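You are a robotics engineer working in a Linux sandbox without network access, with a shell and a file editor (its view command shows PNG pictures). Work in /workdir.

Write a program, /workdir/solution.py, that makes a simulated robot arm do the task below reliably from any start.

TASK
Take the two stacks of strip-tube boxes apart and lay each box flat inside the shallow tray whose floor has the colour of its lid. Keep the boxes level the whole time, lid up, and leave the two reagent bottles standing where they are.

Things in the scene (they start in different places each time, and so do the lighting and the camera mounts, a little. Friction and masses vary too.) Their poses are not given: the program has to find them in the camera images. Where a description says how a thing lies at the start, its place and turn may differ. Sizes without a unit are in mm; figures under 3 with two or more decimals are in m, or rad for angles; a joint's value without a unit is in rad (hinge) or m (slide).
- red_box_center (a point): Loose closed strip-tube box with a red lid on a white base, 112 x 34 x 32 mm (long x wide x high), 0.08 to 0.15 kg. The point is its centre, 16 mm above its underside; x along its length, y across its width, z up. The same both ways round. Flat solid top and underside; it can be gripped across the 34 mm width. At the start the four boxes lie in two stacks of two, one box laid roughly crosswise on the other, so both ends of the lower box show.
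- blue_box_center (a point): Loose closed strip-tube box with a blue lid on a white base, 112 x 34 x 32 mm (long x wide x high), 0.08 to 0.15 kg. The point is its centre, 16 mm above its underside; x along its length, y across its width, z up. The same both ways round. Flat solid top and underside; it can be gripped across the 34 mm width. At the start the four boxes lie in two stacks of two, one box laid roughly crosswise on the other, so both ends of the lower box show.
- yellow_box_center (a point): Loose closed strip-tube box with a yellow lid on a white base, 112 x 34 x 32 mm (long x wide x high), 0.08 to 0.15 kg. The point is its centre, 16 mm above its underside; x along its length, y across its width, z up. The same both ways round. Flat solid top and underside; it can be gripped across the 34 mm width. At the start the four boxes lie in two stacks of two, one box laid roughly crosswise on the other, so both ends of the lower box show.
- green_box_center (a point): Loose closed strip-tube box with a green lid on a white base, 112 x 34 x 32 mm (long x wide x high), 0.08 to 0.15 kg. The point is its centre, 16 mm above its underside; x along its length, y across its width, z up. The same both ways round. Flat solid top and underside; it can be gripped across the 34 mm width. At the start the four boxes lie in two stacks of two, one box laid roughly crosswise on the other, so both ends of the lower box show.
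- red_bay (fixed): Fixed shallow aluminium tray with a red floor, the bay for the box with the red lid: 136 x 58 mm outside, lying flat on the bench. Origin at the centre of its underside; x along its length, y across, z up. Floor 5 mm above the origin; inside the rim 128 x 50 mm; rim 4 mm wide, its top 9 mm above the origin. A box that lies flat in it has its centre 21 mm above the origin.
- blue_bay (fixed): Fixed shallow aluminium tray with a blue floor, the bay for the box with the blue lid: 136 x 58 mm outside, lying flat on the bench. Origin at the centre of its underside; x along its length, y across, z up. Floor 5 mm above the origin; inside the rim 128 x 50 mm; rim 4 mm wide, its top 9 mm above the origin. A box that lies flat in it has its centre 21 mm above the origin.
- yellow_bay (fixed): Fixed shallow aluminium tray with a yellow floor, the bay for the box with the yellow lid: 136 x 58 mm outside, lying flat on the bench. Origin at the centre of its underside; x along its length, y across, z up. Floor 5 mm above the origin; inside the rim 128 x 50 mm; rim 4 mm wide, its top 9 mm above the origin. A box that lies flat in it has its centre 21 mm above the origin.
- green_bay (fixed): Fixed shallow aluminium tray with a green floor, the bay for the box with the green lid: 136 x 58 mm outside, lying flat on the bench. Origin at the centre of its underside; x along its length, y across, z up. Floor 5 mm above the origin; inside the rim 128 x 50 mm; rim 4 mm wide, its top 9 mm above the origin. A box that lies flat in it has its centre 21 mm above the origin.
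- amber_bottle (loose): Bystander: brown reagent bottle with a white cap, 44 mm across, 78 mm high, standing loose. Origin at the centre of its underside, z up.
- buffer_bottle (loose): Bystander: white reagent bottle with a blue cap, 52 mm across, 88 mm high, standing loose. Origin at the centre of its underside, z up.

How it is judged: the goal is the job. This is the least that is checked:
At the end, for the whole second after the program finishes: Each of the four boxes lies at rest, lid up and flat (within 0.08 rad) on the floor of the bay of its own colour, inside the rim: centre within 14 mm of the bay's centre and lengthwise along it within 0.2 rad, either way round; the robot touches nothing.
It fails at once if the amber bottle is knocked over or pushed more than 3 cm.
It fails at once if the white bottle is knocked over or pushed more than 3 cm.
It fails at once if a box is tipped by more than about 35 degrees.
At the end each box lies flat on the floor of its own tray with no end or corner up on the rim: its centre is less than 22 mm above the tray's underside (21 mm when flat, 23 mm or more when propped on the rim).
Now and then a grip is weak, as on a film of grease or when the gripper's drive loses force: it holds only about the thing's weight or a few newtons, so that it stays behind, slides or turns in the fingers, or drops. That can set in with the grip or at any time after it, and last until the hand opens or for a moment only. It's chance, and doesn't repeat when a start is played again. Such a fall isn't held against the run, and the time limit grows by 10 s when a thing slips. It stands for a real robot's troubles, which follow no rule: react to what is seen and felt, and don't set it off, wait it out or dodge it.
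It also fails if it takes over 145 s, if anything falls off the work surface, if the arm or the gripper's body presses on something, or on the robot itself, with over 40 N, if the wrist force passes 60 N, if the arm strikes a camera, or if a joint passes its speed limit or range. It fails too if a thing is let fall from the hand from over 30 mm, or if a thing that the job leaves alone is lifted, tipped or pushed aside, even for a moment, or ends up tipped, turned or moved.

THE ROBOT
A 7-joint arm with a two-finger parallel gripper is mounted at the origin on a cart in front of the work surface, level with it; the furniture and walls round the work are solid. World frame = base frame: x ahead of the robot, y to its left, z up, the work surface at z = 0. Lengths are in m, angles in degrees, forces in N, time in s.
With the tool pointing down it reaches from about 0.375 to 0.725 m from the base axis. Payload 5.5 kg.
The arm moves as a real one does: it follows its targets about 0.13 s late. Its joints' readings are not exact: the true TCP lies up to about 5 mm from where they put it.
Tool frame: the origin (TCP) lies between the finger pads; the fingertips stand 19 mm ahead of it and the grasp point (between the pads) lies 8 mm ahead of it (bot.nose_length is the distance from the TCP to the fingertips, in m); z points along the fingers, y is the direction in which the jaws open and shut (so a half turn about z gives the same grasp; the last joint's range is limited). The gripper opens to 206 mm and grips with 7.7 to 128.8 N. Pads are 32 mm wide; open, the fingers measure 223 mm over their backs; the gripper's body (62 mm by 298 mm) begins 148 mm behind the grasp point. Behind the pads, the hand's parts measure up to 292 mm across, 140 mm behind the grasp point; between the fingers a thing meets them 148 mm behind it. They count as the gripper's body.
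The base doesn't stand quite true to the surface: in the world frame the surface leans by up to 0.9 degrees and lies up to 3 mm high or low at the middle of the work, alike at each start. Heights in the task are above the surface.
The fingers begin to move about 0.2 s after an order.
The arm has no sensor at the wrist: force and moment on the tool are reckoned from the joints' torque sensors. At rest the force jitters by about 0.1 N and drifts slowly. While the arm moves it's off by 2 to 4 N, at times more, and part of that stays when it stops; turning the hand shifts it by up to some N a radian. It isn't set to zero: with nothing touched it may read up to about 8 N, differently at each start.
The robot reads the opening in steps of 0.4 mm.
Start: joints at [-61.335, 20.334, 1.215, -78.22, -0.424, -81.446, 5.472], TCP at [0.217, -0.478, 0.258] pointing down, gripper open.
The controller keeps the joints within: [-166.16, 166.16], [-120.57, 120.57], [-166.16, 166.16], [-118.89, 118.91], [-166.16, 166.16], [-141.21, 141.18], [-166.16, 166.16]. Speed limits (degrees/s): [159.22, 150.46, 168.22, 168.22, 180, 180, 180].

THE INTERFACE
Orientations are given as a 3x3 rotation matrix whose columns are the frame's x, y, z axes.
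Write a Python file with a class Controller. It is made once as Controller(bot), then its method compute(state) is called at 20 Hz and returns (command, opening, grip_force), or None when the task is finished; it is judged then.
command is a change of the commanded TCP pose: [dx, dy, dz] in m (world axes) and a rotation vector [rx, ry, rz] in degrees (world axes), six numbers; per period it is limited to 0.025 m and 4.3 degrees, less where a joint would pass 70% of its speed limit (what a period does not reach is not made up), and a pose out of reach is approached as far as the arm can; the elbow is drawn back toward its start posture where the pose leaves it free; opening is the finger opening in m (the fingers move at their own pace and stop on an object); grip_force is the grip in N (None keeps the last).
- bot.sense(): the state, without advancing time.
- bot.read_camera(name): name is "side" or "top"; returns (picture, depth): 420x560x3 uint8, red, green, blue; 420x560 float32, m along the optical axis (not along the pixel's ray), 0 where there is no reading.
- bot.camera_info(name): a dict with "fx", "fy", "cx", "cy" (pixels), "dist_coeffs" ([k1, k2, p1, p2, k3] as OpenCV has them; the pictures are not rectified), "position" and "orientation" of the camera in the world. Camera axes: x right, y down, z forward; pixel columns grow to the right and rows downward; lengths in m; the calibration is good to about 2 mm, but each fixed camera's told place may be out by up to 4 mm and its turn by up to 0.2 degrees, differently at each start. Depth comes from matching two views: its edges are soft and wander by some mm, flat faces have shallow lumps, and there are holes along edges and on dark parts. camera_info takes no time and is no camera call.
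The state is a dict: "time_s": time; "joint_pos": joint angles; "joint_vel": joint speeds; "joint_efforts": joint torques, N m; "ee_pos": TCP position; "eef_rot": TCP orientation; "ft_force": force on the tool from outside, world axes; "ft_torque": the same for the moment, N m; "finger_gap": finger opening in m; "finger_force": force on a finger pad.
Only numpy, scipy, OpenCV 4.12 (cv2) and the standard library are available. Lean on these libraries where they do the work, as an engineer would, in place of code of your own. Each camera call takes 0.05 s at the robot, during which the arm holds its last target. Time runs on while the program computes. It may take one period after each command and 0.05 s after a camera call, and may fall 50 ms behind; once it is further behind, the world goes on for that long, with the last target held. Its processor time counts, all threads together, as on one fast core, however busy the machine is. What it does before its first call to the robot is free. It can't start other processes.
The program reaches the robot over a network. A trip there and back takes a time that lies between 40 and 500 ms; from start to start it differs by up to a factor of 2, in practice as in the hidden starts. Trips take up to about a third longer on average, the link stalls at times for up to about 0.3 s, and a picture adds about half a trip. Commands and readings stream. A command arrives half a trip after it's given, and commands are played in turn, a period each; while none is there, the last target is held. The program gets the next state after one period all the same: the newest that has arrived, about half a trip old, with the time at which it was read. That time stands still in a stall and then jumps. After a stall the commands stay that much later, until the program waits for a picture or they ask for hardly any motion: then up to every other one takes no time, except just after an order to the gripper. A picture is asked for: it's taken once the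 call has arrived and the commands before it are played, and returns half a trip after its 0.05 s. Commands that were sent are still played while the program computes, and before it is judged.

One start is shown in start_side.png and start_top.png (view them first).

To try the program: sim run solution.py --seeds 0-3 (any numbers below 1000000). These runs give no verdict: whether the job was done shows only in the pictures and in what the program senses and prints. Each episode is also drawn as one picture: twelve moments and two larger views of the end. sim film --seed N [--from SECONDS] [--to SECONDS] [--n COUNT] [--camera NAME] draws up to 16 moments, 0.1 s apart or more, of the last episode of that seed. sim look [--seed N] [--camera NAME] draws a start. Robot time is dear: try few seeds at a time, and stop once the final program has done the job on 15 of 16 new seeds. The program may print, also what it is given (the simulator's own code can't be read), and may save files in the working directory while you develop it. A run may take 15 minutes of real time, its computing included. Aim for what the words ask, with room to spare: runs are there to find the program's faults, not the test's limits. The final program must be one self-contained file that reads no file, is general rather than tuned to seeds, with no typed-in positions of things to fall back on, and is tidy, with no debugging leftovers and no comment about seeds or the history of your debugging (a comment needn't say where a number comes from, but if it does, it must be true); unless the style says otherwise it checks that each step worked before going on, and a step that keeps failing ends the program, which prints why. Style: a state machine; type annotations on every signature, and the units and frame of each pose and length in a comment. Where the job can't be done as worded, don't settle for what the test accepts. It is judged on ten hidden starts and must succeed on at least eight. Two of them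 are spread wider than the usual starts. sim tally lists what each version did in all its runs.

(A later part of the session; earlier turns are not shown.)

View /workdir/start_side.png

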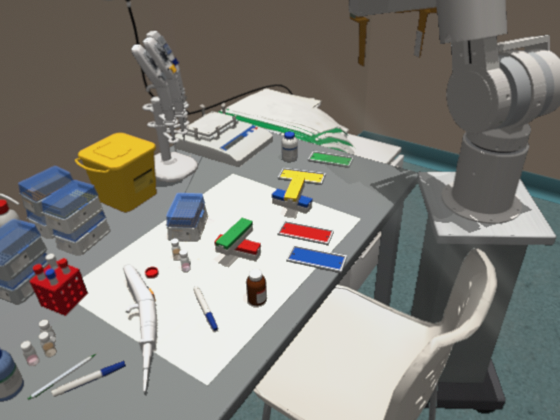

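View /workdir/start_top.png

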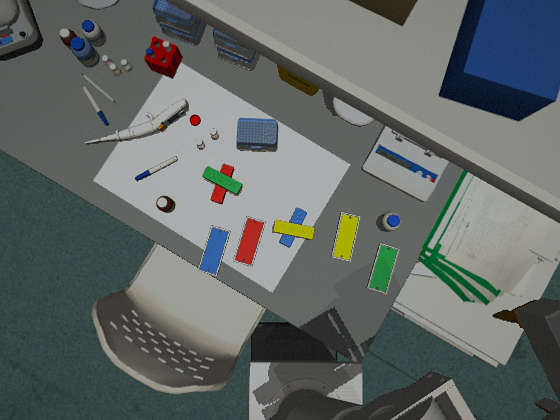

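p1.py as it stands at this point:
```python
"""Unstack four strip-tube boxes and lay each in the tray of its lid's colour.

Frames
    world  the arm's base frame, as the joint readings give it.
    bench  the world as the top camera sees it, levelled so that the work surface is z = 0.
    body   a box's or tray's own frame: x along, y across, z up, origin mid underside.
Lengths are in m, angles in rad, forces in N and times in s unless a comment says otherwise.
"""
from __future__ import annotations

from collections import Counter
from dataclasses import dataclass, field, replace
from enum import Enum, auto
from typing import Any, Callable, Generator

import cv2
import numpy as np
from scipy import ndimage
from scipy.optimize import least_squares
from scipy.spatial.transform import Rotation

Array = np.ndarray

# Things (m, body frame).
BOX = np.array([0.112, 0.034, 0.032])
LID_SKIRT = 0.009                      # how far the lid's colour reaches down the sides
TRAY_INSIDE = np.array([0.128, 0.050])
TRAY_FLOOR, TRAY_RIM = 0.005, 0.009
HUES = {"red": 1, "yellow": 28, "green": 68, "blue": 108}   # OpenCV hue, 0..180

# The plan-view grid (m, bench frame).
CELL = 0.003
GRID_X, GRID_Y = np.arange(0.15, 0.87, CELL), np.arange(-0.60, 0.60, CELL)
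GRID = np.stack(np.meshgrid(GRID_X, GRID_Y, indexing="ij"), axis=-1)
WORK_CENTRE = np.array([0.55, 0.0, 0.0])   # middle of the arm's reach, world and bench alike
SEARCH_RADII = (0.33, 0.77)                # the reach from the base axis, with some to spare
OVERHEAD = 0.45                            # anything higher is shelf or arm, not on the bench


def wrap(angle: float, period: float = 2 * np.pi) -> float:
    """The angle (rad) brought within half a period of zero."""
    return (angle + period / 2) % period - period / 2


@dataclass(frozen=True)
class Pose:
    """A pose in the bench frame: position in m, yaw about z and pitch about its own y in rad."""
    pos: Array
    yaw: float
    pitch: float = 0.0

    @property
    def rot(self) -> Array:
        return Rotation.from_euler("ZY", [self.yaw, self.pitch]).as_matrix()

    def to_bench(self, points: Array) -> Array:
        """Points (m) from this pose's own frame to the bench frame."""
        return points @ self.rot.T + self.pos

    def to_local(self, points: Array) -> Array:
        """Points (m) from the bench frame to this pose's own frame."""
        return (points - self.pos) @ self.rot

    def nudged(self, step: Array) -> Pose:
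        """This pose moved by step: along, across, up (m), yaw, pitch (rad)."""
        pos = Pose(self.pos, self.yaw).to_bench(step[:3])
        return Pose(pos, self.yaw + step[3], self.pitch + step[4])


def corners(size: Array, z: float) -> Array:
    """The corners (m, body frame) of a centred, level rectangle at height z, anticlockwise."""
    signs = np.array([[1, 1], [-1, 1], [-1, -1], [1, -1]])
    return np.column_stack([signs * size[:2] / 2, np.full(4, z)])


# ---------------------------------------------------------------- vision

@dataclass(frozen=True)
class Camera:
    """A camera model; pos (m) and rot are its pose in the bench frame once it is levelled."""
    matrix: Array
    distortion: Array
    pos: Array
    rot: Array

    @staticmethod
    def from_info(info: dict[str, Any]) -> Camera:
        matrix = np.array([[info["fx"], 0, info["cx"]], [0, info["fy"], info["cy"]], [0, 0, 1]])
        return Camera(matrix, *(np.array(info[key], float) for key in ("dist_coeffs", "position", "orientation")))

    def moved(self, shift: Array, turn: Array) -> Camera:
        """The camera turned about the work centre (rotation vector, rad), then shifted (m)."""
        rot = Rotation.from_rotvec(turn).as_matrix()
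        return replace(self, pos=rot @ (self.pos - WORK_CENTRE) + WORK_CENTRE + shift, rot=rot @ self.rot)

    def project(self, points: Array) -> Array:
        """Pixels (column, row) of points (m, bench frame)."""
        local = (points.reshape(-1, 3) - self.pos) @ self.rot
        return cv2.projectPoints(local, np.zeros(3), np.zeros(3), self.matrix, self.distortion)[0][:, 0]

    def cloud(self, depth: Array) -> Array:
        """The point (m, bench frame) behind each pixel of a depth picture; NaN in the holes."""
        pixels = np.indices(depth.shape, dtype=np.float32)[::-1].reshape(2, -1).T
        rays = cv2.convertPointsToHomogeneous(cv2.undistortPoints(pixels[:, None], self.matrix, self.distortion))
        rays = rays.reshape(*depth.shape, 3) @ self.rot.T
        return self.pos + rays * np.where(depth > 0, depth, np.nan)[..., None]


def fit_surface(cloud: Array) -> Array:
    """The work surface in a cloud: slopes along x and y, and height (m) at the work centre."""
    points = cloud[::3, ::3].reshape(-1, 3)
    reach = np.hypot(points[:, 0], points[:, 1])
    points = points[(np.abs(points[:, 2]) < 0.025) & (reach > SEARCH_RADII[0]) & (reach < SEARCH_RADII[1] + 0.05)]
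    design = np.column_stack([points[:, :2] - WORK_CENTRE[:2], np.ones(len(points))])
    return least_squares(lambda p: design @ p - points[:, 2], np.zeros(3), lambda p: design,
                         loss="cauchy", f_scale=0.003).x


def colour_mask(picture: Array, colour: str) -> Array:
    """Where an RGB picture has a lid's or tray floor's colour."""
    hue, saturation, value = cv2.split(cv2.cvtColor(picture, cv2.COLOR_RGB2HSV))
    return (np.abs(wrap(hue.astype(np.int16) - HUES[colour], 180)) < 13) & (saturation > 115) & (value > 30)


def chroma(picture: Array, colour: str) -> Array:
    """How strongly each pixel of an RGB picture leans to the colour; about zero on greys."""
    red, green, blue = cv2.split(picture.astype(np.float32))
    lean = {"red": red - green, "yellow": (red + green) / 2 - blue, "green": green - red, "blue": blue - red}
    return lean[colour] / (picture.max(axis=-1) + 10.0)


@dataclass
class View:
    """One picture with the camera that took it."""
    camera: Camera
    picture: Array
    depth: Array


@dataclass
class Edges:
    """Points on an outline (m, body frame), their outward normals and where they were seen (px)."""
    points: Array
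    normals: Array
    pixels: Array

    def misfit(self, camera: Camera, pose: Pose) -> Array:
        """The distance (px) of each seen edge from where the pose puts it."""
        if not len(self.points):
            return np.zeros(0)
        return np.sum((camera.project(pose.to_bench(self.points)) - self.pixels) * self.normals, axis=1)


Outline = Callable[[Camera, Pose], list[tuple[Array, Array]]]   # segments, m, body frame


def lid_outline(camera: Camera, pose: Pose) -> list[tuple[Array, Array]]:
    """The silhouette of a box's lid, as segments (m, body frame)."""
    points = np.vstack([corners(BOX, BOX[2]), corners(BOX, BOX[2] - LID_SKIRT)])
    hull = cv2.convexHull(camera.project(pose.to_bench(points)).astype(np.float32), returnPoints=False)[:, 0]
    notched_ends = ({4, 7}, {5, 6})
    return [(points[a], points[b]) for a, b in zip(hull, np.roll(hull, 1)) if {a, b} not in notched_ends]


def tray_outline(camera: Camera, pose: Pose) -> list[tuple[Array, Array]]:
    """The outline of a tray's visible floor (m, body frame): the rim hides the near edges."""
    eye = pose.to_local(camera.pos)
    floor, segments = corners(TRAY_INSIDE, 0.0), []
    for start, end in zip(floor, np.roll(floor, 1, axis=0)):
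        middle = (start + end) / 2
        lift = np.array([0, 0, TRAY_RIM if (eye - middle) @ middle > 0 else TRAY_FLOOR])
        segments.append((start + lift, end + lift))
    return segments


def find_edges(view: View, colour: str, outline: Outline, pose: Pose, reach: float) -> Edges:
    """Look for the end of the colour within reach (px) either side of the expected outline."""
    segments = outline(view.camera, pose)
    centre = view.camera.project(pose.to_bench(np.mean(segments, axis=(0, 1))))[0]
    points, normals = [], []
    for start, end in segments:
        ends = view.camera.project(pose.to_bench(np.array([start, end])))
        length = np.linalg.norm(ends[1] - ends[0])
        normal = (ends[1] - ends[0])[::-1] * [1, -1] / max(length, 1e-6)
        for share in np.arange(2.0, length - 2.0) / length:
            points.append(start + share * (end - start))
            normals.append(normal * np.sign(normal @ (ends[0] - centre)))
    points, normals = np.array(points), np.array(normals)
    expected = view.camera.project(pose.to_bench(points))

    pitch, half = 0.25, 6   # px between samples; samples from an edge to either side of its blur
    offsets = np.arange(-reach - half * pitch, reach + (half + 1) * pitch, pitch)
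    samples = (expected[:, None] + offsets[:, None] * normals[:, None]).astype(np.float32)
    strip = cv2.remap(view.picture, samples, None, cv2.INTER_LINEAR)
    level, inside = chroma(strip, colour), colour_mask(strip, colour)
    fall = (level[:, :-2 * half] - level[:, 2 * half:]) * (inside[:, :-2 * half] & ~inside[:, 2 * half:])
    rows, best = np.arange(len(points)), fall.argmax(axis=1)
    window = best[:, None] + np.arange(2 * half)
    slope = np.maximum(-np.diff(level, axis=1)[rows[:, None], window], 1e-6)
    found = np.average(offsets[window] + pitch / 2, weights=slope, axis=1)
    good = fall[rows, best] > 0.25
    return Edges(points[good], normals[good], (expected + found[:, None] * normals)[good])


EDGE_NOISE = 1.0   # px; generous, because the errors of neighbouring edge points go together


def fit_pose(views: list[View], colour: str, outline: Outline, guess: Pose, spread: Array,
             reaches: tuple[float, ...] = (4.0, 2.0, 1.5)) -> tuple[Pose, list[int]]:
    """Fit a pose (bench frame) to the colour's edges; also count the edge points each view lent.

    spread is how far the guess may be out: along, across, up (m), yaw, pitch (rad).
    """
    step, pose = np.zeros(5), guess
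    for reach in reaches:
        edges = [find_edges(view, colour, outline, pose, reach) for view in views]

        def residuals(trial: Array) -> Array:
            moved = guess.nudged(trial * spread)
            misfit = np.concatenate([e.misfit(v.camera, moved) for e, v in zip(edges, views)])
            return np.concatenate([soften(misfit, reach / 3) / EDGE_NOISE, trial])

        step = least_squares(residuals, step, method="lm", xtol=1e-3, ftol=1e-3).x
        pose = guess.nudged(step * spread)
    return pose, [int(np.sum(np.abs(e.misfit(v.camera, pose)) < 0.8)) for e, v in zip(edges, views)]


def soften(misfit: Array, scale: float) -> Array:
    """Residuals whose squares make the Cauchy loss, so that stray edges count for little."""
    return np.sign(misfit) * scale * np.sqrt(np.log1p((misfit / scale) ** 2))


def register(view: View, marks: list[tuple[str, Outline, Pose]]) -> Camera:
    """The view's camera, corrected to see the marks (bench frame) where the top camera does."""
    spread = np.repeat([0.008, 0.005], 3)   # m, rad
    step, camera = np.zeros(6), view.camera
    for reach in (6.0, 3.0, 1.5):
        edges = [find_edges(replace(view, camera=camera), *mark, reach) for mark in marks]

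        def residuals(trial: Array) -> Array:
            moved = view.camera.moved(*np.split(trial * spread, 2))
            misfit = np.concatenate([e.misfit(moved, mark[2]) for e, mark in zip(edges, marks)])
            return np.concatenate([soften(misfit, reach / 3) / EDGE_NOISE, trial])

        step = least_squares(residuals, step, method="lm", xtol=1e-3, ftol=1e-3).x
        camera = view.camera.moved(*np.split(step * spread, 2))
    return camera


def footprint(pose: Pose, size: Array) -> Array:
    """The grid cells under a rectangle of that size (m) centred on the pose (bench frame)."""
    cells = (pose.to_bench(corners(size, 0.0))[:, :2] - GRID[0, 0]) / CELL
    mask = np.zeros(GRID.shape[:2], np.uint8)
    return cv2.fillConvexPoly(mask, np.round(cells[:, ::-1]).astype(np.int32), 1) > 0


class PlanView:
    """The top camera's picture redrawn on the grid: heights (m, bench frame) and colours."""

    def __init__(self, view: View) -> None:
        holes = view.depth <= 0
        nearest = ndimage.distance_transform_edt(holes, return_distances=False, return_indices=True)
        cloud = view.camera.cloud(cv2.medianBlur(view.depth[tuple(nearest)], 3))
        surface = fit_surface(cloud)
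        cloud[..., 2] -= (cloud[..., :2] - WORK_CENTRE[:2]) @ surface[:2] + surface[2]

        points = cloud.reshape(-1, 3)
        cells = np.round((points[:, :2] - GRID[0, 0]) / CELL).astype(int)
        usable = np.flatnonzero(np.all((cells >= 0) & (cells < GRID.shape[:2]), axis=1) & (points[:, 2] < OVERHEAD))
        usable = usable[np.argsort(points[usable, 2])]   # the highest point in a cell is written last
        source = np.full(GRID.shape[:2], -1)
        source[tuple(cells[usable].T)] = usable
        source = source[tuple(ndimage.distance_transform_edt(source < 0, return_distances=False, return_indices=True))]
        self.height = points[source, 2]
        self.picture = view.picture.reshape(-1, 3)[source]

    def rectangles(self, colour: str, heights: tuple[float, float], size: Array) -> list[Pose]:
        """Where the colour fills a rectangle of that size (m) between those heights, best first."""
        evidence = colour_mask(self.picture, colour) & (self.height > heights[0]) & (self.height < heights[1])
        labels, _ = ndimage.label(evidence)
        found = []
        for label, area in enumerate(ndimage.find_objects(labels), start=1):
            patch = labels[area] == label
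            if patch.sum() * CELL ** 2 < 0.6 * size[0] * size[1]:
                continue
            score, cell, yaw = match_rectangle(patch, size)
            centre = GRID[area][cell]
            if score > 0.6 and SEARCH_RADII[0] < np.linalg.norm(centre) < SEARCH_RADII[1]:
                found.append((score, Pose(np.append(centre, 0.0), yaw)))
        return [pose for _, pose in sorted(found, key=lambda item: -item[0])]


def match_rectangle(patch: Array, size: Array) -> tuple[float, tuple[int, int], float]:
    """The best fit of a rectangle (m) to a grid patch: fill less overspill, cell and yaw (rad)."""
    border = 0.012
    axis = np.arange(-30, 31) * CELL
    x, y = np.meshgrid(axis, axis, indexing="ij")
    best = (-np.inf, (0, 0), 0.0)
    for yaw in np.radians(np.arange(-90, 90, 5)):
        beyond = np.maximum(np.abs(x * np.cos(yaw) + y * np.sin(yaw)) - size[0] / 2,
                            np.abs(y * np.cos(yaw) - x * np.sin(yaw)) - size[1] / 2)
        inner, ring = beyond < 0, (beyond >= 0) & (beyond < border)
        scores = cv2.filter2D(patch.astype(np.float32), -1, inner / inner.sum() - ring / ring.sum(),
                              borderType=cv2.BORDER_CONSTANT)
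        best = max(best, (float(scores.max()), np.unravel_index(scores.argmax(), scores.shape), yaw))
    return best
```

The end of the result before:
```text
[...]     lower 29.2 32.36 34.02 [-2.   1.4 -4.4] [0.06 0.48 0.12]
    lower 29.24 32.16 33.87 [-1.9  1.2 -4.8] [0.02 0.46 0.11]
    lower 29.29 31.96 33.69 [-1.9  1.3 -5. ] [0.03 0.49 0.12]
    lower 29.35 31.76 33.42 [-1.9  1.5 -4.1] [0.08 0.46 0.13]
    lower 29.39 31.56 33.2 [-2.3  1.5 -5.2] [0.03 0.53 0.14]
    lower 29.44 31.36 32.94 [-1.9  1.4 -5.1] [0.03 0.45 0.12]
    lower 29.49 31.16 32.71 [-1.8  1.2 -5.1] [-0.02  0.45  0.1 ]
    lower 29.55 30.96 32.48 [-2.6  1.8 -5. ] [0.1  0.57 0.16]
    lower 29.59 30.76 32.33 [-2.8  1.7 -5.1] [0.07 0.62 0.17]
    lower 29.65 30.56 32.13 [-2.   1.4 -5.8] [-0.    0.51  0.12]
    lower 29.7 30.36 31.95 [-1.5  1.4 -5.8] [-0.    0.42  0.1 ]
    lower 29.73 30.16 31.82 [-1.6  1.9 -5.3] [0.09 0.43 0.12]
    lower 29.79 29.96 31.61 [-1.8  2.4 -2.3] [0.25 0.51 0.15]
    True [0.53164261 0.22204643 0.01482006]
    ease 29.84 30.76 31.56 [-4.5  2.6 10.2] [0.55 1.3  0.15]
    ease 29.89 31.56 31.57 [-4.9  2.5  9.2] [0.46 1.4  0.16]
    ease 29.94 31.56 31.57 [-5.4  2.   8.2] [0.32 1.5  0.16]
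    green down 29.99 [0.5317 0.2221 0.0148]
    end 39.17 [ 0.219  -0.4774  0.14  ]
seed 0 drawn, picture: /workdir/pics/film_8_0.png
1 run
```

```bash
cd /workdir; cat > t3.py <<'E'
from p1 import *
import pickle,glob
np.set_printoptions(precision=4,suppress=True,linewidth=200)
o=pickle.load(open(glob.glob('e[0-9]*.pkl')[0],'rb'))
last=None
for k,(tag,st,tcp,op) in enumerate(o['log']):
    if tag!=last: print('==',tag,st['time_s'],st['joint_pos'].round(1),st['ee_pos']);last=tag
    if tag in('open','close','release','lift','down') or (tag=='go' and (k%6==0 or st['time_s']>6)): print(round(st['time_s'],2),((tcp-st['ee_pos'])*1e3).round(1),round(st['finger_gap']*1e3,1),round(st['finger_force'],1),st['ft_force'].round(1),abs(st['joint_vel']).max().round(1))
q=np.radians([l[1]['joint_pos'] for l in o['log']]);P=np.array([l[1]['ee_pos'] for l in o['log']])
a,b=q[:,1],q[:,1]-q[:,3]
print(np.linalg.lstsq(np.c_[np.sin(a),np.sin(b)],np.hypot(P[:,0],P[:,1]),rcond=None)[:2],np.linalg.lstsq(np.c_[np.cos(a),np.cos(b),a*0+1],P[:,2],rcond=None)[:2])
rows=[[],[]]
for tag,p,im in o['pics'][1:]:
    if tag=='end':p=pp
    pp=p
    for j,c in enumerate(('top','side')):
        u=Camera.from_info(o['info'][c]).project(p[0])[0].astype(int)
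        rows[j].append(cv2.resize(im[c][0][u[1]-45:u[1]+45,u[0]-45:u[0]+45,::-1],None,fx=5,fy=5,interpolation=cv2.INTER_CUBIC))
cv2.imwrite('t.png',np.vstack([np.hstack(r[i:i+3]) for i in(0,3) for r in rows]))
E
python3 t3.py
```

View /workdir/t.png

```text
==  0.0 [-61.3  20.3   1.2 -78.3  -0.4 -81.4   5.5] [ 0.2168 -0.4778  0.2571]
== go 1.2083 [-61.1  22.7   0.  -87.3   0.5 -69.7   4.5] [ 0.2151 -0.4784  0.1805]
1.36 [12.5  1.6 -5.8] 63.1 0.0 [ 0.8  2.8 -5.4] 9.7
1.65 [47.9 12.5 -0.9] 1.6 0.0 [ 0.9  3.2 -5.5] 9.7
1.96 [67.5 31.2 -0.8] 0.4 0.0 [ 0.3  2.3 -4.3] 20.0
2.25 [83.4 57.  -0.9] 0.4 0.0 [-0.3  1.3 -3.7] 27.5
2.56 [78.9 82.6 -1. ] 0.4 0.0 [ 0.9  1.6 -4.2] 33.5
2.85 [ 64.8 106.6  -1.1] 0.4 0.0 [ 0.9  0.7 -4.1] 36.5
3.15 [ 39.3 114.3  -1.2] 0.4 0.0 [ 1.2  2.6 -4.9] 36.6
3.46 [ 13.7 100.   -1.2] 0.4 0.0 [ 0.4  3.8 -3.4] 33.5
3.75 [-1.1 74.2 -1. ] 0.4 0.0 [ 0.3  3.  -5.4] 27.1
4.06 [-3.8 28.1 -0.5] 0.4 0.0 [ 0.   4.2 -3.7] 16.5
4.35 [-0.2 -1.8 -0.2] 0.4 0.0 [-1.1  2.2 -6. ] 2.5
4.66 [-1.1  2.9 -0.8] 0.4 0.0 [-1.1  2.6 -4.3] 2.7
4.95 [-0.3  0.6 -0.4] 0.4 0.0 [-0.3  2.8 -5.1] 2.2
5.26 [-0.2  0.4 -0.4] 0.4 0.0 [-0.7  2.1 -4.6] 1.8
5.56 [-0.1  0.3 -0.4] 0.4 0.0 [-0.6  2.2 -4.5] 1.4
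5.86 [0.1 0.  0.1] 0.4 0.0 [-0.2  2.4 -4.5] 1.4
6.01 [-0. -0. -0.] 0.4 0.0 [-0.1  2.3 -4.6] 1.2
6.05 [-0. -0. -0.] 0.4 0.0 [-0.3  2.3 -4.6] 1.2
6.1 [-0.  -0.1 -0. ] 0.4 0.0 [-0.2  2.6 -4.7] 1.2
6.16 [-0.1 -0.1 -0. ] 0.4 0.0 [-0.1  2.5 -4.8] 1.2
6.2 [-0.1 -0.1 -0. ] 0.4 0.0 [ 0.   2.5 -4.7] 1.2
6.26 [-0.1 -0.1  0. ] 0.4 0.0 [-0.   2.4 -4.9] 1.1
6.31 [-0.1 -0.1  0. ] 0.4 0.0 [-0.1  2.5 -4.9] 1.1
6.35 [-0.1 -0.1  0. ] 0.4 0.0 [ 0.1  2.6 -4.8] 1.2
6.41 [-0.1 -0.1  0. ] 0.4 0.0 [ 0.1  2.4 -4.8] 1.1
6.44 [-0.1 -0.1  0. ] 0.4 0.0 [ 0.   2.5 -4.7] 1.1
6.5 [ 0.1 -0.   0. ] 0.4 0.0 [-0.2  2.3 -4.3] 1.1
6.55 [0.2 0.  0. ] 0.4 0.0 [-0.1  2.3 -4.5] 1.0
6.61 [0.2 0.  0. ] 0.4 0.0 [-0.   2.4 -4.6] 1.1
6.65 [0.1 0.  0. ] 0.4 0.0 [-0.1  2.3 -4.6] 1.0
6.7 [0.1 0.  0. ] 0.4 0.0 [-0.   2.6 -4.5] 0.9
6.75 [0.1 0.  0. ] 0.4 0.0 [-0.   2.6 -4.4] 0.9
6.81 [0.1 0.  0. ] 0.4 0.0 [-0.2  2.5 -4.7] 0.9
6.84 [0.1 0.  0. ] 0.4 0.0 [-0.3  2.6 -4.7] 0.9
6.9 [0.1 0.  0. ] 0.4 0.0 [-0.3  2.6 -4.3] 1.0
6.95 [0.1 0.  0. ] 0.4 0.0 [-0.4  2.7 -4.4] 1.0
7.0 [0.1 0.  0. ] 0.4 0.0 [-0.5  2.7 -4.7] 0.9
7.05 [ 0.1  0.  -0. ] 0.4 0.0 [-0.4  2.5 -4.6] 0.8
7.11 [ 0.1  0.  -1.2] 0.4 0.0 [-0.6  2.8 -4.5] 0.8
7.16 [ 0.1  0.  -4.6] 0.4 0.0 [-0.5  2.8 -4.4] 0.8
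7.2 [ 0.1  0.  -9.7] 0.4 0.0 [-0.4  3.  -4.5] 0.8
7.25 [  0.1   0.  -15.9] 0.4 0.0 [-0.4  2.9 -4.6] 0.8
7.31 [  0.3   0.1 -22.8] 0.4 0.0 [-0.1  2.3 -4.6] 1.1
7.35 [  0.5   0.2 -29.7] 0.4 0.0 [-0.2  2.3 -4.1] 1.4
7.4 [  0.1   0.2 -35.7] 0.4 0.0 [-0.8  1.5 -2.4] 7.9
7.46 [ -2.   -0.5 -38.5] 0.4 0.0 [ 0.7  2.6 -2.1] 15.4
7.5 [ -2.8  -0.7 -39.2] 0.4 0.0 [ 1.4  3.8 -0.9] 17.1
7.55 [ -2.3  -0.6 -35.5] 0.4 0.0 [ 0.4  3.8 -2.5] 17.8
7.6 [ -0.9  -0.1 -28.6] 0.4 0.0 [ 1.3  2.6 -3.6] 17.9
7.64 [  0.5   0.3 -21.5] 0.4 0.0 [ 0.5  2.7 -4.3] 17.3
7.7 [  1.9   0.8 -12.5] 0.4 0.0 [ 0.   2.9 -5.6] 15.3
7.74 [ 2.5  0.9 -7.1] 0.4 0.0 [-0.1  3.2 -4.9] 12.9
7.81 [ 2.7  0.9 -1.1] 0.4 0.0 [ 0.1  2.1 -5.4] 7.5
7.86 [2.4 0.8 1. ] 0.4 0.0 [ 0.6  2.1 -4.3] 3.7
7.9 [1.8 0.6 1.4] 0.4 0.0 [ 0.7  2.9 -3.7] 2.1
7.95 [1.3 0.4 1.4] 0.4 0.0 [-0.   2.5 -4. ] 1.0
== tap 8.0 [ 15.   44.8   9.9 -62.   -7.4 -73.4  67.9] [0.666  0.1887 0.096 ]
== up 12.2583 [ 15.7  45.7   8.3 -62.6  -6.4 -71.5  67.3] [0.6675 0.1891 0.0819]
== open 13.0 [ 15.8  45.3   8.2 -61.8  -6.3 -72.8  67.2] [0.6674 0.188  0.092 ]
13.0 [-0.2  1.1  1. ] 0.4 0.0 [ 0.3  1.9 -4.1] 0.5
13.05 [-0.1  1.1  0.7] 0.4 0.0 [ 0.5  1.8 -4.3] 0.3
13.11 [-0.   1.1  0.6] 0.4 0.0 [ 0.6  1.9 -4.3] 0.2
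13.14 [0.1 1.  0.5] 0.4 0.0 [ 0.5  1.7 -4.3] 0.4
13.2 [0.2 0.7 0.5] 0.4 0.0 [ 0.2  2.  -4.1] 0.6
13.26 [0.2 0.3 0.5] 0.4 0.0 [-0.4  1.5 -5. ] 0.5
13.31 [0.1 0.  0.3] 0.4 0.0 [-0.6  1.2 -4.7] 0.4
13.34 [-0.  -0.   0.2] 1.6 0.0 [-1.3  1.6 -4.4] 0.4
13.4 [-0.1 -0.1  0.1] 11.0 0.0 [-1.4  1.8 -4.3] 0.2
13.46 [-0.2 -0.1  0. ] 24.3 0.0 [-1.7  2.2 -4.3] 0.1
13.5 [-0.2 -0.1 -0. ] 34.5 0.0 [-1.6  2.3 -4.3] 0.1
13.55 [-0.2 -0.1 -0. ] 47.0 0.0 [-1.5  2.2 -4.3] 0.3
13.61 [-0.  -0.3  0. ] 60.8 0.0 [-1.   1.7 -4.1] 0.4
13.66 [ 0.  -0.4  0. ] 65.5 0.0 [-1.   1.1 -4.6] 0.1
== down 13.7 [ 15.8  45.2   8.3 -61.8  -6.3 -72.9  67.2] [0.6672 0.1894 0.0929]
13.7 [ 0.  -0.4 -1.3] 67.0 0.0 [-0.9  1.2 -4.6] 0.1
13.76 [ 0.1 -0.4 -4.8] 67.8 0.0 [-0.9  1.2 -4.7] 0.1
13.8 [ 0.1 -0.4 -9.8] 67.8 0.0 [-0.9  1.2 -4.6] 0.1
13.85 [  0.2  -0.4 -15.5] 67.8 0.0 [-0.9  1.2 -4.5] 0.1
13.91 [  0.2  -0.4 -21.2] 67.8 0.0 [-1.   1.3 -4.4] 0.1
13.95 [  0.3  -0.3 -26.1] 67.8 0.0 [-1.1  1.3 -4.5] 0.1
14.01 [ -0.   -0.5 -29.6] 67.8 0.0 [-1.2  0.9 -4.4] 4.4
14.06 [ -1.9  -1.7 -29.9] 67.8 0.0 [-1.4  3.2 -2.3] 12.3
14.11 [ -3.6  -3.  -26.7] 67.8 0.0 [ 0.2  3.  -1.3] 14.5
14.16 [ -3.6  -3.5 -21. ] 67.8 0.0 [ 0.6  3.1 -1.9] 13.5
14.21 [ -2.1  -2.7 -14. ] 67.8 0.0 [ 0.2  4.  -4.2] 11.3
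14.25 [-0.5 -1.5 -8.3] 67.8 0.0 [ 1.1  3.5 -4.9] 8.8
14.31 [ 1.6  0.2 -2.1] 67.8 0.0 [-0.7  2.9 -5.5] 4.7
14.36 [2.4 1.1 0.8] 67.8 0.0 [-0.2  2.4 -5.6] 2.5
14.41 [2.2 1.2 1.7] 67.8 0.0 [ 0.7  1.7 -3.9] 1.5
14.46 [1.8 1.  1.7] 67.8 0.0 [ 0.4  1.7 -3.5] 0.9
== close 14.5 [ 15.9  46.8   7.8 -64.   -6.2 -69.2  67.2] [0.6659 0.1883 0.0603]
14.5 [1.7 0.7 1.6] 67.8 0.0 [ 0.2  2.3 -2.9] 0.6
14.56 [1.6 0.5 1.6] 67.8 0.0 [-0.6  1.7 -3.8] 0.4
14.6 [1.6 0.3 1.6] 67.8 0.0 [-0.3  1.8 -3.9] 0.3
14.65 [1.6 0.3 1.6] 67.8 0.0 [-0.2  1.8 -4.3] 0.3
14.71 [1.5 0.3 1.6] 67.8 0.0 [-0.4  1.9 -4.4] 0.3
14.74 [1.5 0.4 1.6] 67.8 0.0 [-0.3  1.8 -4.5] 0.2
14.81 [1.3 0.3 1.5] 67.8 0.0 [-0.1  1.8 -3.8] 0.5
14.86 [1.1 0.1 1.3] 65.1 0.0 [-0.4  1.7 -4. ] 0.6
14.91 [0.8 0.  1.1] 56.1 0.0 [ 0.   1.5 -4.3] 0.5
14.96 [0.6 0.  1. ] 44.3 0.0 [-0.2  2.  -5.1] 0.7
15.01 [ 0.4 -0.   0.9] 33.7 39.0 [ 0.3  3.  -4.4] 0.7
15.04 [ 0.4 -0.   0.9] 34.1 39.8 [-0.4  2.2 -5.2] 0.2
15.11 [ 0.4 -0.   0.9] 34.1 39.8 [-0.4  2.1 -5. ] 0.1
== lift 15.15 [ 16.   46.8   7.7 -63.9  -6.1 -69.2  67.2] [0.6672 0.1891 0.0611]
15.15 [ 0.3 -0.   2.2] 34.1 39.8 [-0.7  2.  -5. ] 0.0
15.2 [ 0.3 -0.   5.7] 34.1 39.8 [-0.6  1.9 -4.8] 0.1
15.25 [ 0.3  0.  10.7] 34.1 39.8 [-0.5  2.  -4.7] 0.1
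15.29 [ 0.2  0.  16.3] 34.1 39.8 [-0.4  2.  -4.9] 0.5
15.36 [ 0.1 -0.  22. ] 34.1 39.8 [-0.6  1.6 -5.3] 0.4
15.4 [-0.3 -0.1 26.7] 34.1 39.8 [-1.3  1.7 -6.6] 1.2
15.45 [-1.3 -0.5 29. ] 34.1 39.8 [ 0.3  3.6 -7. ] 3.0
15.5 [-1.3 -0.2 27.5] 34.1 39.8 [-0.1  2.5 -7.2] 10.8
15.55 [-0.7  0.6 22.8] 34.1 39.8 [-0.7  2.  -7.7] 14.2
15.61 [-0.7  1.3 15.6] 34.1 39.8 [ 0.3  3.5 -5. ] 13.5
15.66 [-1.5  1.4  9.1] 34.1 39.8 [ 0.8  2.4 -5.7] 11.7
15.71 [-2.4  0.6  3.4] 34.1 39.8 [ 1.2  2.7 -3. ] 8.5
15.76 [-3.  -0.6 -0.6] 34.1 39.8 [ 0.5  3.3 -4.5] 4.8
15.8 [-3.1 -1.6 -2.2] 34.1 39.8 [-0.2  3.1 -4.8] 2.6
15.85 [-2.4 -2.2 -2.4] 34.1 39.8 [-1.6  2.4 -5.5] 1.6
15.9 [-1.9 -2.5 -2.4] 34.1 39.8 [-1.1  3.3 -5.6] 0.8
15.96 [-1.6 -2.6 -2.4] 34.1 39.8 [-0.6  3.6 -5.6] 0.4
16.0 [-1.5 -2.5 -2.4] 34.1 39.8 [-0.5  3.6 -5.4] 0.2
16.06 [-1.4 -2.5 -2.4] 34.1 39.8 [-0.4  3.4 -5.5] 0.1
16.1 [-1.4 -2.5 -2.3] 34.1 39.8 [-0.3  3.6 -5.3] 0.1
16.16 [-1.4 -2.5 -2.3] 34.1 39.8 [-0.5  3.6 -5.6] 0.4
16.2 [-1.4 -2.3 -2.3] 34.1 39.8 [-0.1  3.1 -5.2] 0.5
16.26 [-1.3 -1.9 -2.2] 34.1 39.8 [-0.6  3.1 -4.5] 0.6
16.31 [-1.1 -1.6 -0.6] 34.1 39.8 [-0.9  2.7 -4.9] 0.6
16.77 [-0.2 -0.6  5. ] 34.1 39.8 [-0.2  3.3 -5.9] 0.2
16.83 [-0.2 -0.6 10.7] 34.1 39.8 [-0.2  3.5 -5.9] 0.4
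16.88 [-0.3 -0.4 17.5] 34.1 39.8 [ 0.5  2.5 -5.2] 0.6
16.93 [-0.2 -0.1 24.9] 34.1 39.8 [ 0.9  2.3 -5.9] 2.1
16.98 [ 0.8  0.3 32.3] 34.1 39.8 [ 0.7  2.4 -5.2] 4.9
17.03 [ 3.5  1.1 38.9] 34.1 39.8 [ 0.2  3.5 -4.9] 10.2
17.07 [ 5.   1.6 43.5] 34.1 39.8 [-0.2  3.  -7.1] 12.8
17.13 [ 6.   1.8 41.5] 34.1 39.8 [-1.3  2.1 -7.7] 16.3
17.18 [ 5.2  1.5 36.7] 34.1 39.8 [-1.   2.4 -7.5] 17.4
17.23 [ 2.8  0.7 26.1] 34.1 39.8 [-0.1  2.1 -5.2] 17.4
17.28 [ 0.7  0.1 16.9] 34.1 39.8 [ 0.3  3.3 -4.8] 16.0
17.33 [-0.9 -0.4  9. ] 34.1 39.8 [ 0.5  2.2 -4.5] 12.9
17.38 [-1.8 -0.7  3.9] 34.1 39.8 [-0.1  1.9 -3.4] 9.2
17.43 [-2.5 -0.9 -0.3] 34.1 39.8 [-0.2  2.1 -3.4] 4.1
17.48 [-2.2 -0.8 -1.2] 34.1 39.8 [-0.7  1.1 -4.8] 2.0
17.52 [-1.6 -0.5 -1.2] 34.1 39.8 [-1.2  1.  -6.9] 1.1
== carry 17.575 [ 15.5  43.2   9.2 -57.2  -6.5 -79.3  67.2] [0.6681 0.1894 0.1442]
== lower 26.4417 [ 26.6  35.8   1.4 -89.3  -1.2 -54.4  39.5] [0.5314 0.2222 0.0431]
== ease 29.8417 [ 27.3  37.    0.3 -89.5  -0.4 -53.   38.8] [0.5314 0.222  0.0316]
== release 29.9917 [ 27.3  37.    0.2 -89.5  -0.4 -53.   38.8] [0.5315 0.222  0.0315]
29.99 [-0.1 -0.   0. ] 33.7 39.8 [-6.4  2.1 14.7] 0.3
30.63 [-0.1 -0.   0. ] 33.7 39.8 [-2.3  3.7 16.5] 0.1
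30.68 [-0.1 -0.   0. ] 33.7 39.8 [-2.3  3.8 16.5] 0.1
30.73 [-0.1 -0.   0. ] 33.7 39.8 [-2.3  3.8 16.5] 0.1
30.77 [-0.1 -0.   0. ] 33.7 39.8 [-2.2  3.9 16.5] 0.1
30.82 [-0.1 -0.   0. ] 33.7 39.8 [-2.2  3.8 16.6] 0.1
30.88 [-0.1 -0.   0. ] 33.7 39.8 [-2.2  3.8 16.6] 0.1
30.93 [ 0.1 -0.   0.1] 40.8 0.0 [-1.6  3.1 -3. ] 0.3
30.98 [ 0.1 -0.1  0.1] 49.0 0.0 [-1.5  2.3 -3.3] 0.2
== rise 31.0333 [ 27.4  37.    0.2 -89.5  -0.3 -53.   38.8] [0.5312 0.2221 0.0314]
(array([0.5283, 0.3338]), array([0.0829])) (array([ 0.4977,  0.354 , -0.1551]), array([0.007]))
```

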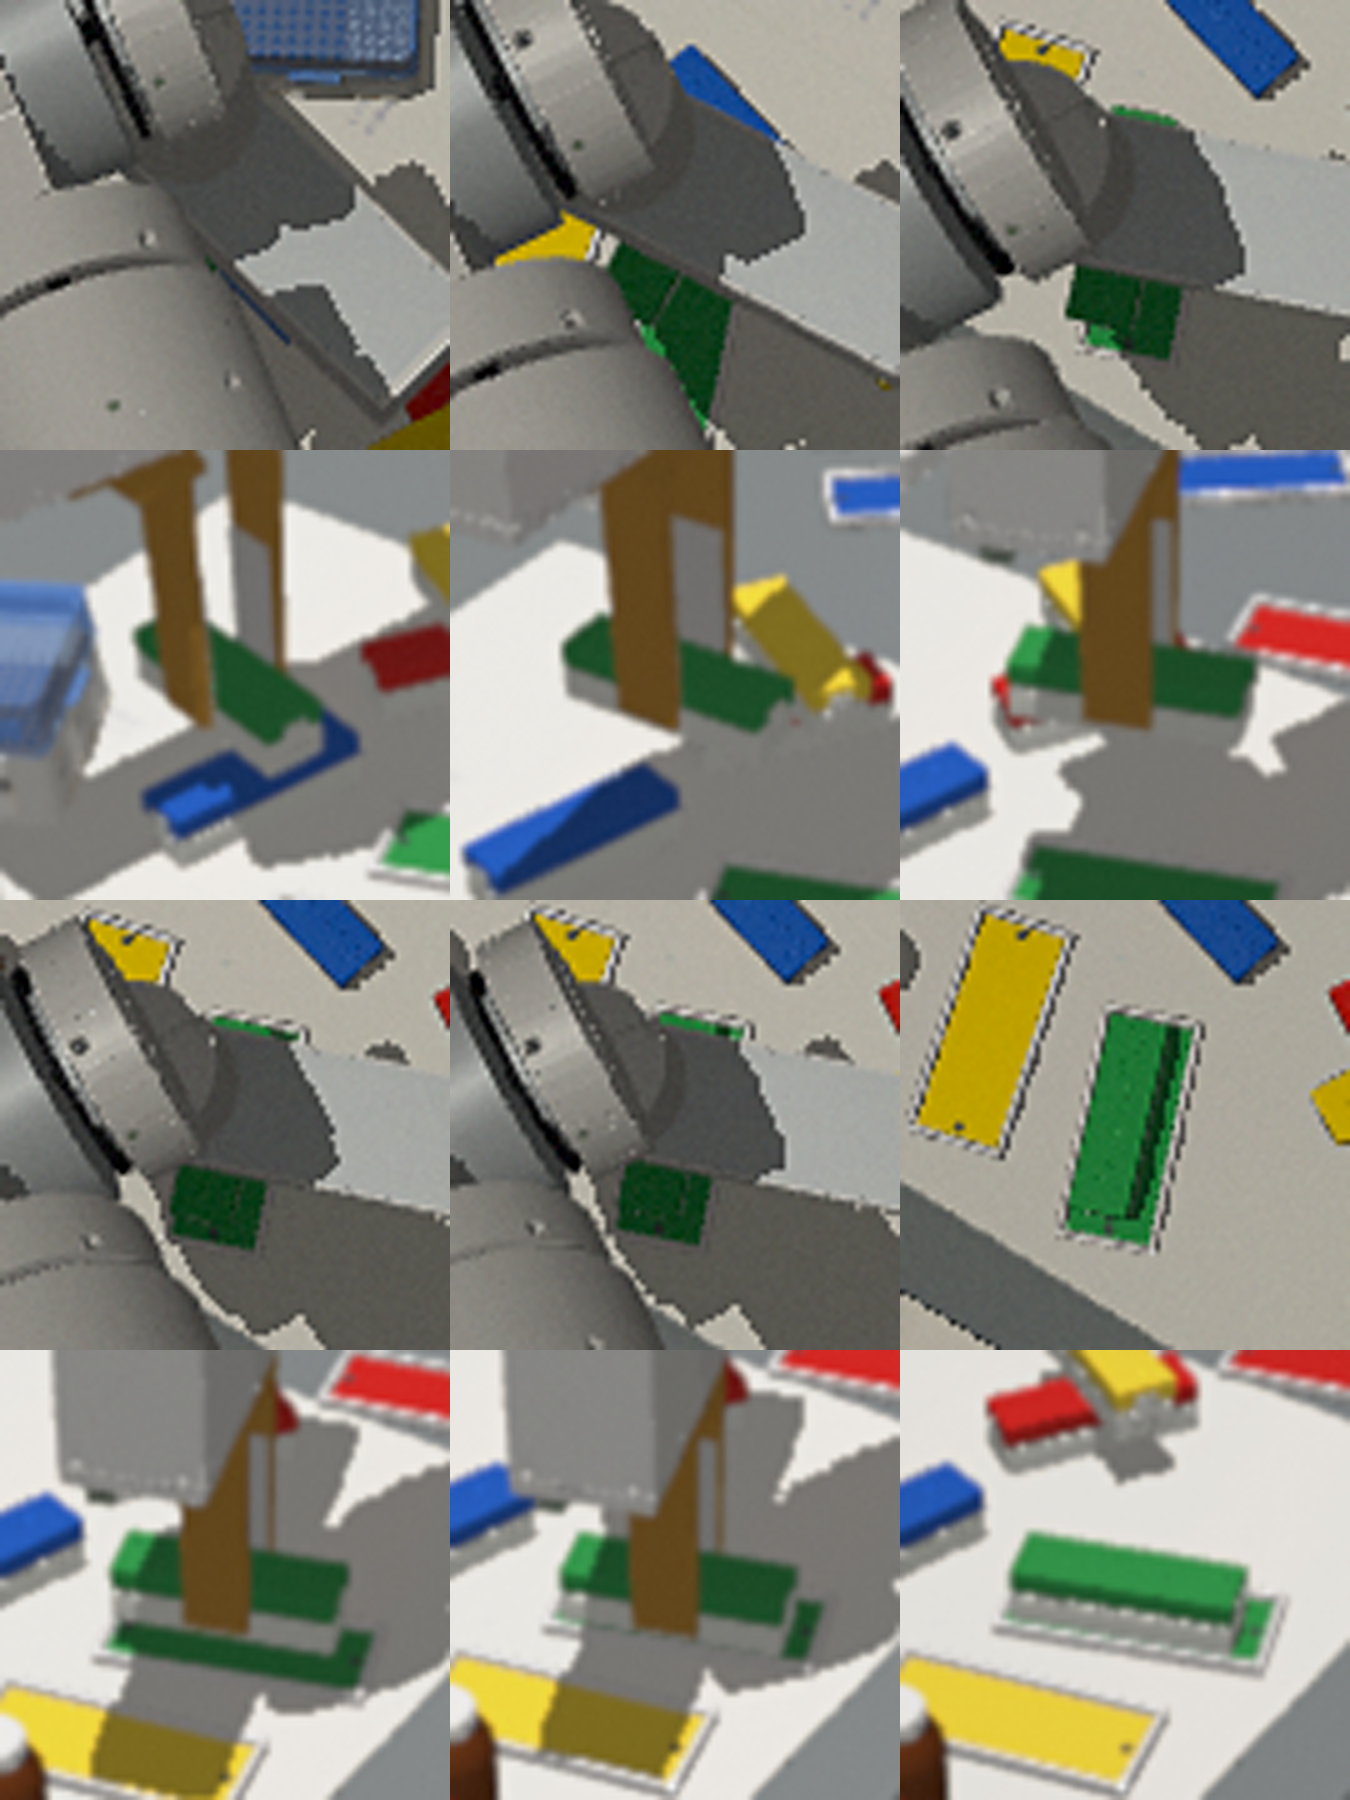

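```bash
cd /workdir; python3 - <<'E'
s=open('p1.py').read()
s=s.replace('''    notched_ends = ({4, 7}, {5, 6})
    return [(points[a], points[b]) for a, b in zip(hull, np.roll(hull, 1)) if {a, b} not in notched_ends]''','''    return list(zip(points[hull], points[np.roll(hull, 1)]))''')
s=s.replace("np.arange(2.0, length - 2.0) / length","np.arange(1.2, length - 1.0) / length")
open('p1.py','w').write(s)
E
cat > t4.py <<'E'
from p1 import *
import pickle,glob,time
np.set_printoptions(precision=4,suppress=True,linewidth=200)
o=pickle.load(open(glob.glob('e[0-9]*.pkl')[0],'rb'))
cams={c:Camera.from_info(o['info'][c]) for c in('top','side')};im=o['pics'][0][2]
for tag,p,I in o['pics'][1:4]:
    P=cams['top'].cloud(cv2.medianBlur(I['top'][1],5)).reshape(-1,3);P=P[np.isfinite(P[:,2])]
    u=p[0][:2]/np.linalg.norm(p[0][:2]);r=P[:,:2]@u-np.linalg.norm(p[0][:2]);l=P[:,:2]@[-u[1],u[0]]
    s=P[:,0]*.866-P[:,1]*.5
    print(tag,p[0],[(round(a,2),round(float(np.percentile(P[m,2],98)),3)) for a in np.arange(-.4,.12,.04) if (m:=(r>a)&(r<a+.04)&(abs(l)<.12)&((s<.56)|(P[:,2]<.6))).sum()>5])
sl=np.mean([fit_surface(cams[c].cloud(im[c][1])) for c in cams],0);turn=np.array([-sl[1],sl[0],0])
V={c:View(cams[c].moved(np.zeros(3),turn),*im[c]) for c in cams};pv=PlanView(V['top']);sp=np.array([.01,.01,1e-6,.1,1e-6])
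T={c:fit_pose([V['top']],c,tray_outline,pv.rectangles(c,(-.02,.024),TRAY_INSIDE)[0],sp)[0] for c in HUES}
cam=register(V['side'],[(c,tray_outline,T[c]) for c in T])
for tag,p,I in o['pics'][1:]:
    g=Pose(p[0]-[0,0,.0098],p[1]) if tag!='end' else Pose(T['green'].pos+[0,0,.005],T['green'].yaw)
    for d in(-.01,0,.01):
        t=time.time();q,n=fit_pose([View(cam,*I['side'])],'green',lid_outline,g.nudged(np.array([d,0,0,0,0])),np.array([.01,.01,1e-6,.02,.05]),(5,2.5,1.5));print(tag,g.to_local(q.pos),round(q.yaw-g.yaw,3),round(q.pitch,3),n,round(time.time()-t,3))
pv=PlanView(View(V['top'].camera,*o['pics'][-1][2]['top']))
for c in HUES:
    for p in pv.rectangles(c,(.016,.11),BOX):print(c,T[c].to_local(p.pos),np.median(pv.height[footprint(p,BOX*.6)]))
cv2.imwrite('t.png',cv2.resize(np.hstack([pv.picture[::-1,::-1,::-1],cv2.applyColorMap(np.clip((pv.height[::-1,::-1]+.01)/.11*255,0,255).astype(np.uint8),cv2.COLORMAP_TURBO)]),None,fx=2,fy=2))
E
python3 t4.py
```

View /workdir/t.png

```text
green lifted [0.6692 0.1908 0.077 ] [(np.float64(-0.4), 0.731), (np.float64(-0.36), 0.73), (np.float64(-0.32), 0.71), (np.float64(-0.28), 0.664), (np.float64(-0.24), 0.666), (np.float64(-0.2), 0.654), (np.float64(-0.16), 0.642), (np.float64(-0.12), 0.629), (np.float64(-0.08), 0.613), (np.float64(-0.04), 0.596), (np.float64(-0.0), 0.595), (np.float64(0.04), 0.544), (np.float64(0.08), 0.402)]
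green mid [0.6    0.2095 0.1249] [(np.float64(-0.4), 0.766), (np.float64(-0.36), 0.773), (np.float64(-0.32), 0.76), (np.float64(-0.28), 0.716), (np.float64(-0.24), 0.716), (np.float64(-0.2), 0.704), (np.float64(-0.16), 0.692), (np.float64(-0.12), 0.681), (np.float64(-0.08), 0.663), (np.float64(-0.04), 0.645), (np.float64(-0.0), 0.644), (np.float64(0.04), 0.581), (np.float64(0.08), 0.431)]
green high [0.5316 0.2221 0.125 ] [(np.float64(-0.4), 0.035), (np.float64(-0.36), 0.709), (np.float64(-0.32), 0.772), (np.float64(-0.28), 0.748), (np.float64(-0.24), 0.735), (np.float64(-0.2), 0.726), (np.float64(-0.16), 0.709), (np.float64(-0.12), 0.693), (np.float64(-0.08), 0.671), (np.float64(-0.04), 0.644), (np.float64(-0.0), 0.642), (np.float64(0.04), 0.618), (np.float64(0.08), 0.028)]
green lifted [-0.0016  0.0079 -0.    ] -0.007 0.028 [43] 0.01
green lifted [-0.0005  0.0077 -0.    ] -0.006 0.019 [43] 0.01
green lifted [ 0.0018  0.0074 -0.    ] -0.003 0.001 [43] 0.01
green mid [-0.      0.0071 -0.    ] -0.013 -0.002 [54] 0.013
green mid [-0.0001  0.007  -0.    ] -0.014 -0.002 [55] 0.013
green mid [ 0.004  0.007 -0.   ] -0.012 -0.003 [50] 0.014
green high [ 0.0029  0.0065 -0.    ] -0.005 -0.007 [67] 0.012
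green high [ 0.0044  0.0066 -0.    ] -0.008 -0.004 [70] 0.009
green high [ 0.0058  0.0065 -0.    ] -0.005 -0.008 [67] 0.011
green hover [ 0.0033  0.0073 -0.    ] -0.007 -0.005 [63] 0.012
green hover [ 0.0044  0.0073 -0.    ] -0.008 -0.003 [69] 0.009
green hover [ 0.0054  0.0073 -0.    ] -0.005 -0.006 [64] 0.011
green down [ 0.0028  0.0073 -0.    ] -0.006 -0.006 [64] 0.011
green down [ 0.0029  0.0073 -0.    ] -0.006 -0.006 [65] 0.013
green down [ 0.0058  0.0074 -0.    ] -0.005 -0.007 [65] 0.011
end [ 0.0025  0.007  -0.    ] -0.005 -0.001 [96] 0.012
end [ 0.0026  0.0071 -0.    ] -0.005 -0.001 [96] 0.012
end [ 0.0057  0.007  -0.    ] -0.004 -0.001 [95] 0.011
yellow [ 0.0494 -0.2386  0.    ] 0.06285573202671564
green [0.0039 0.0067 0.    ] 0.034425606641202304
blue [0.226  0.3557 0.    ] 0.031213705470363957
```

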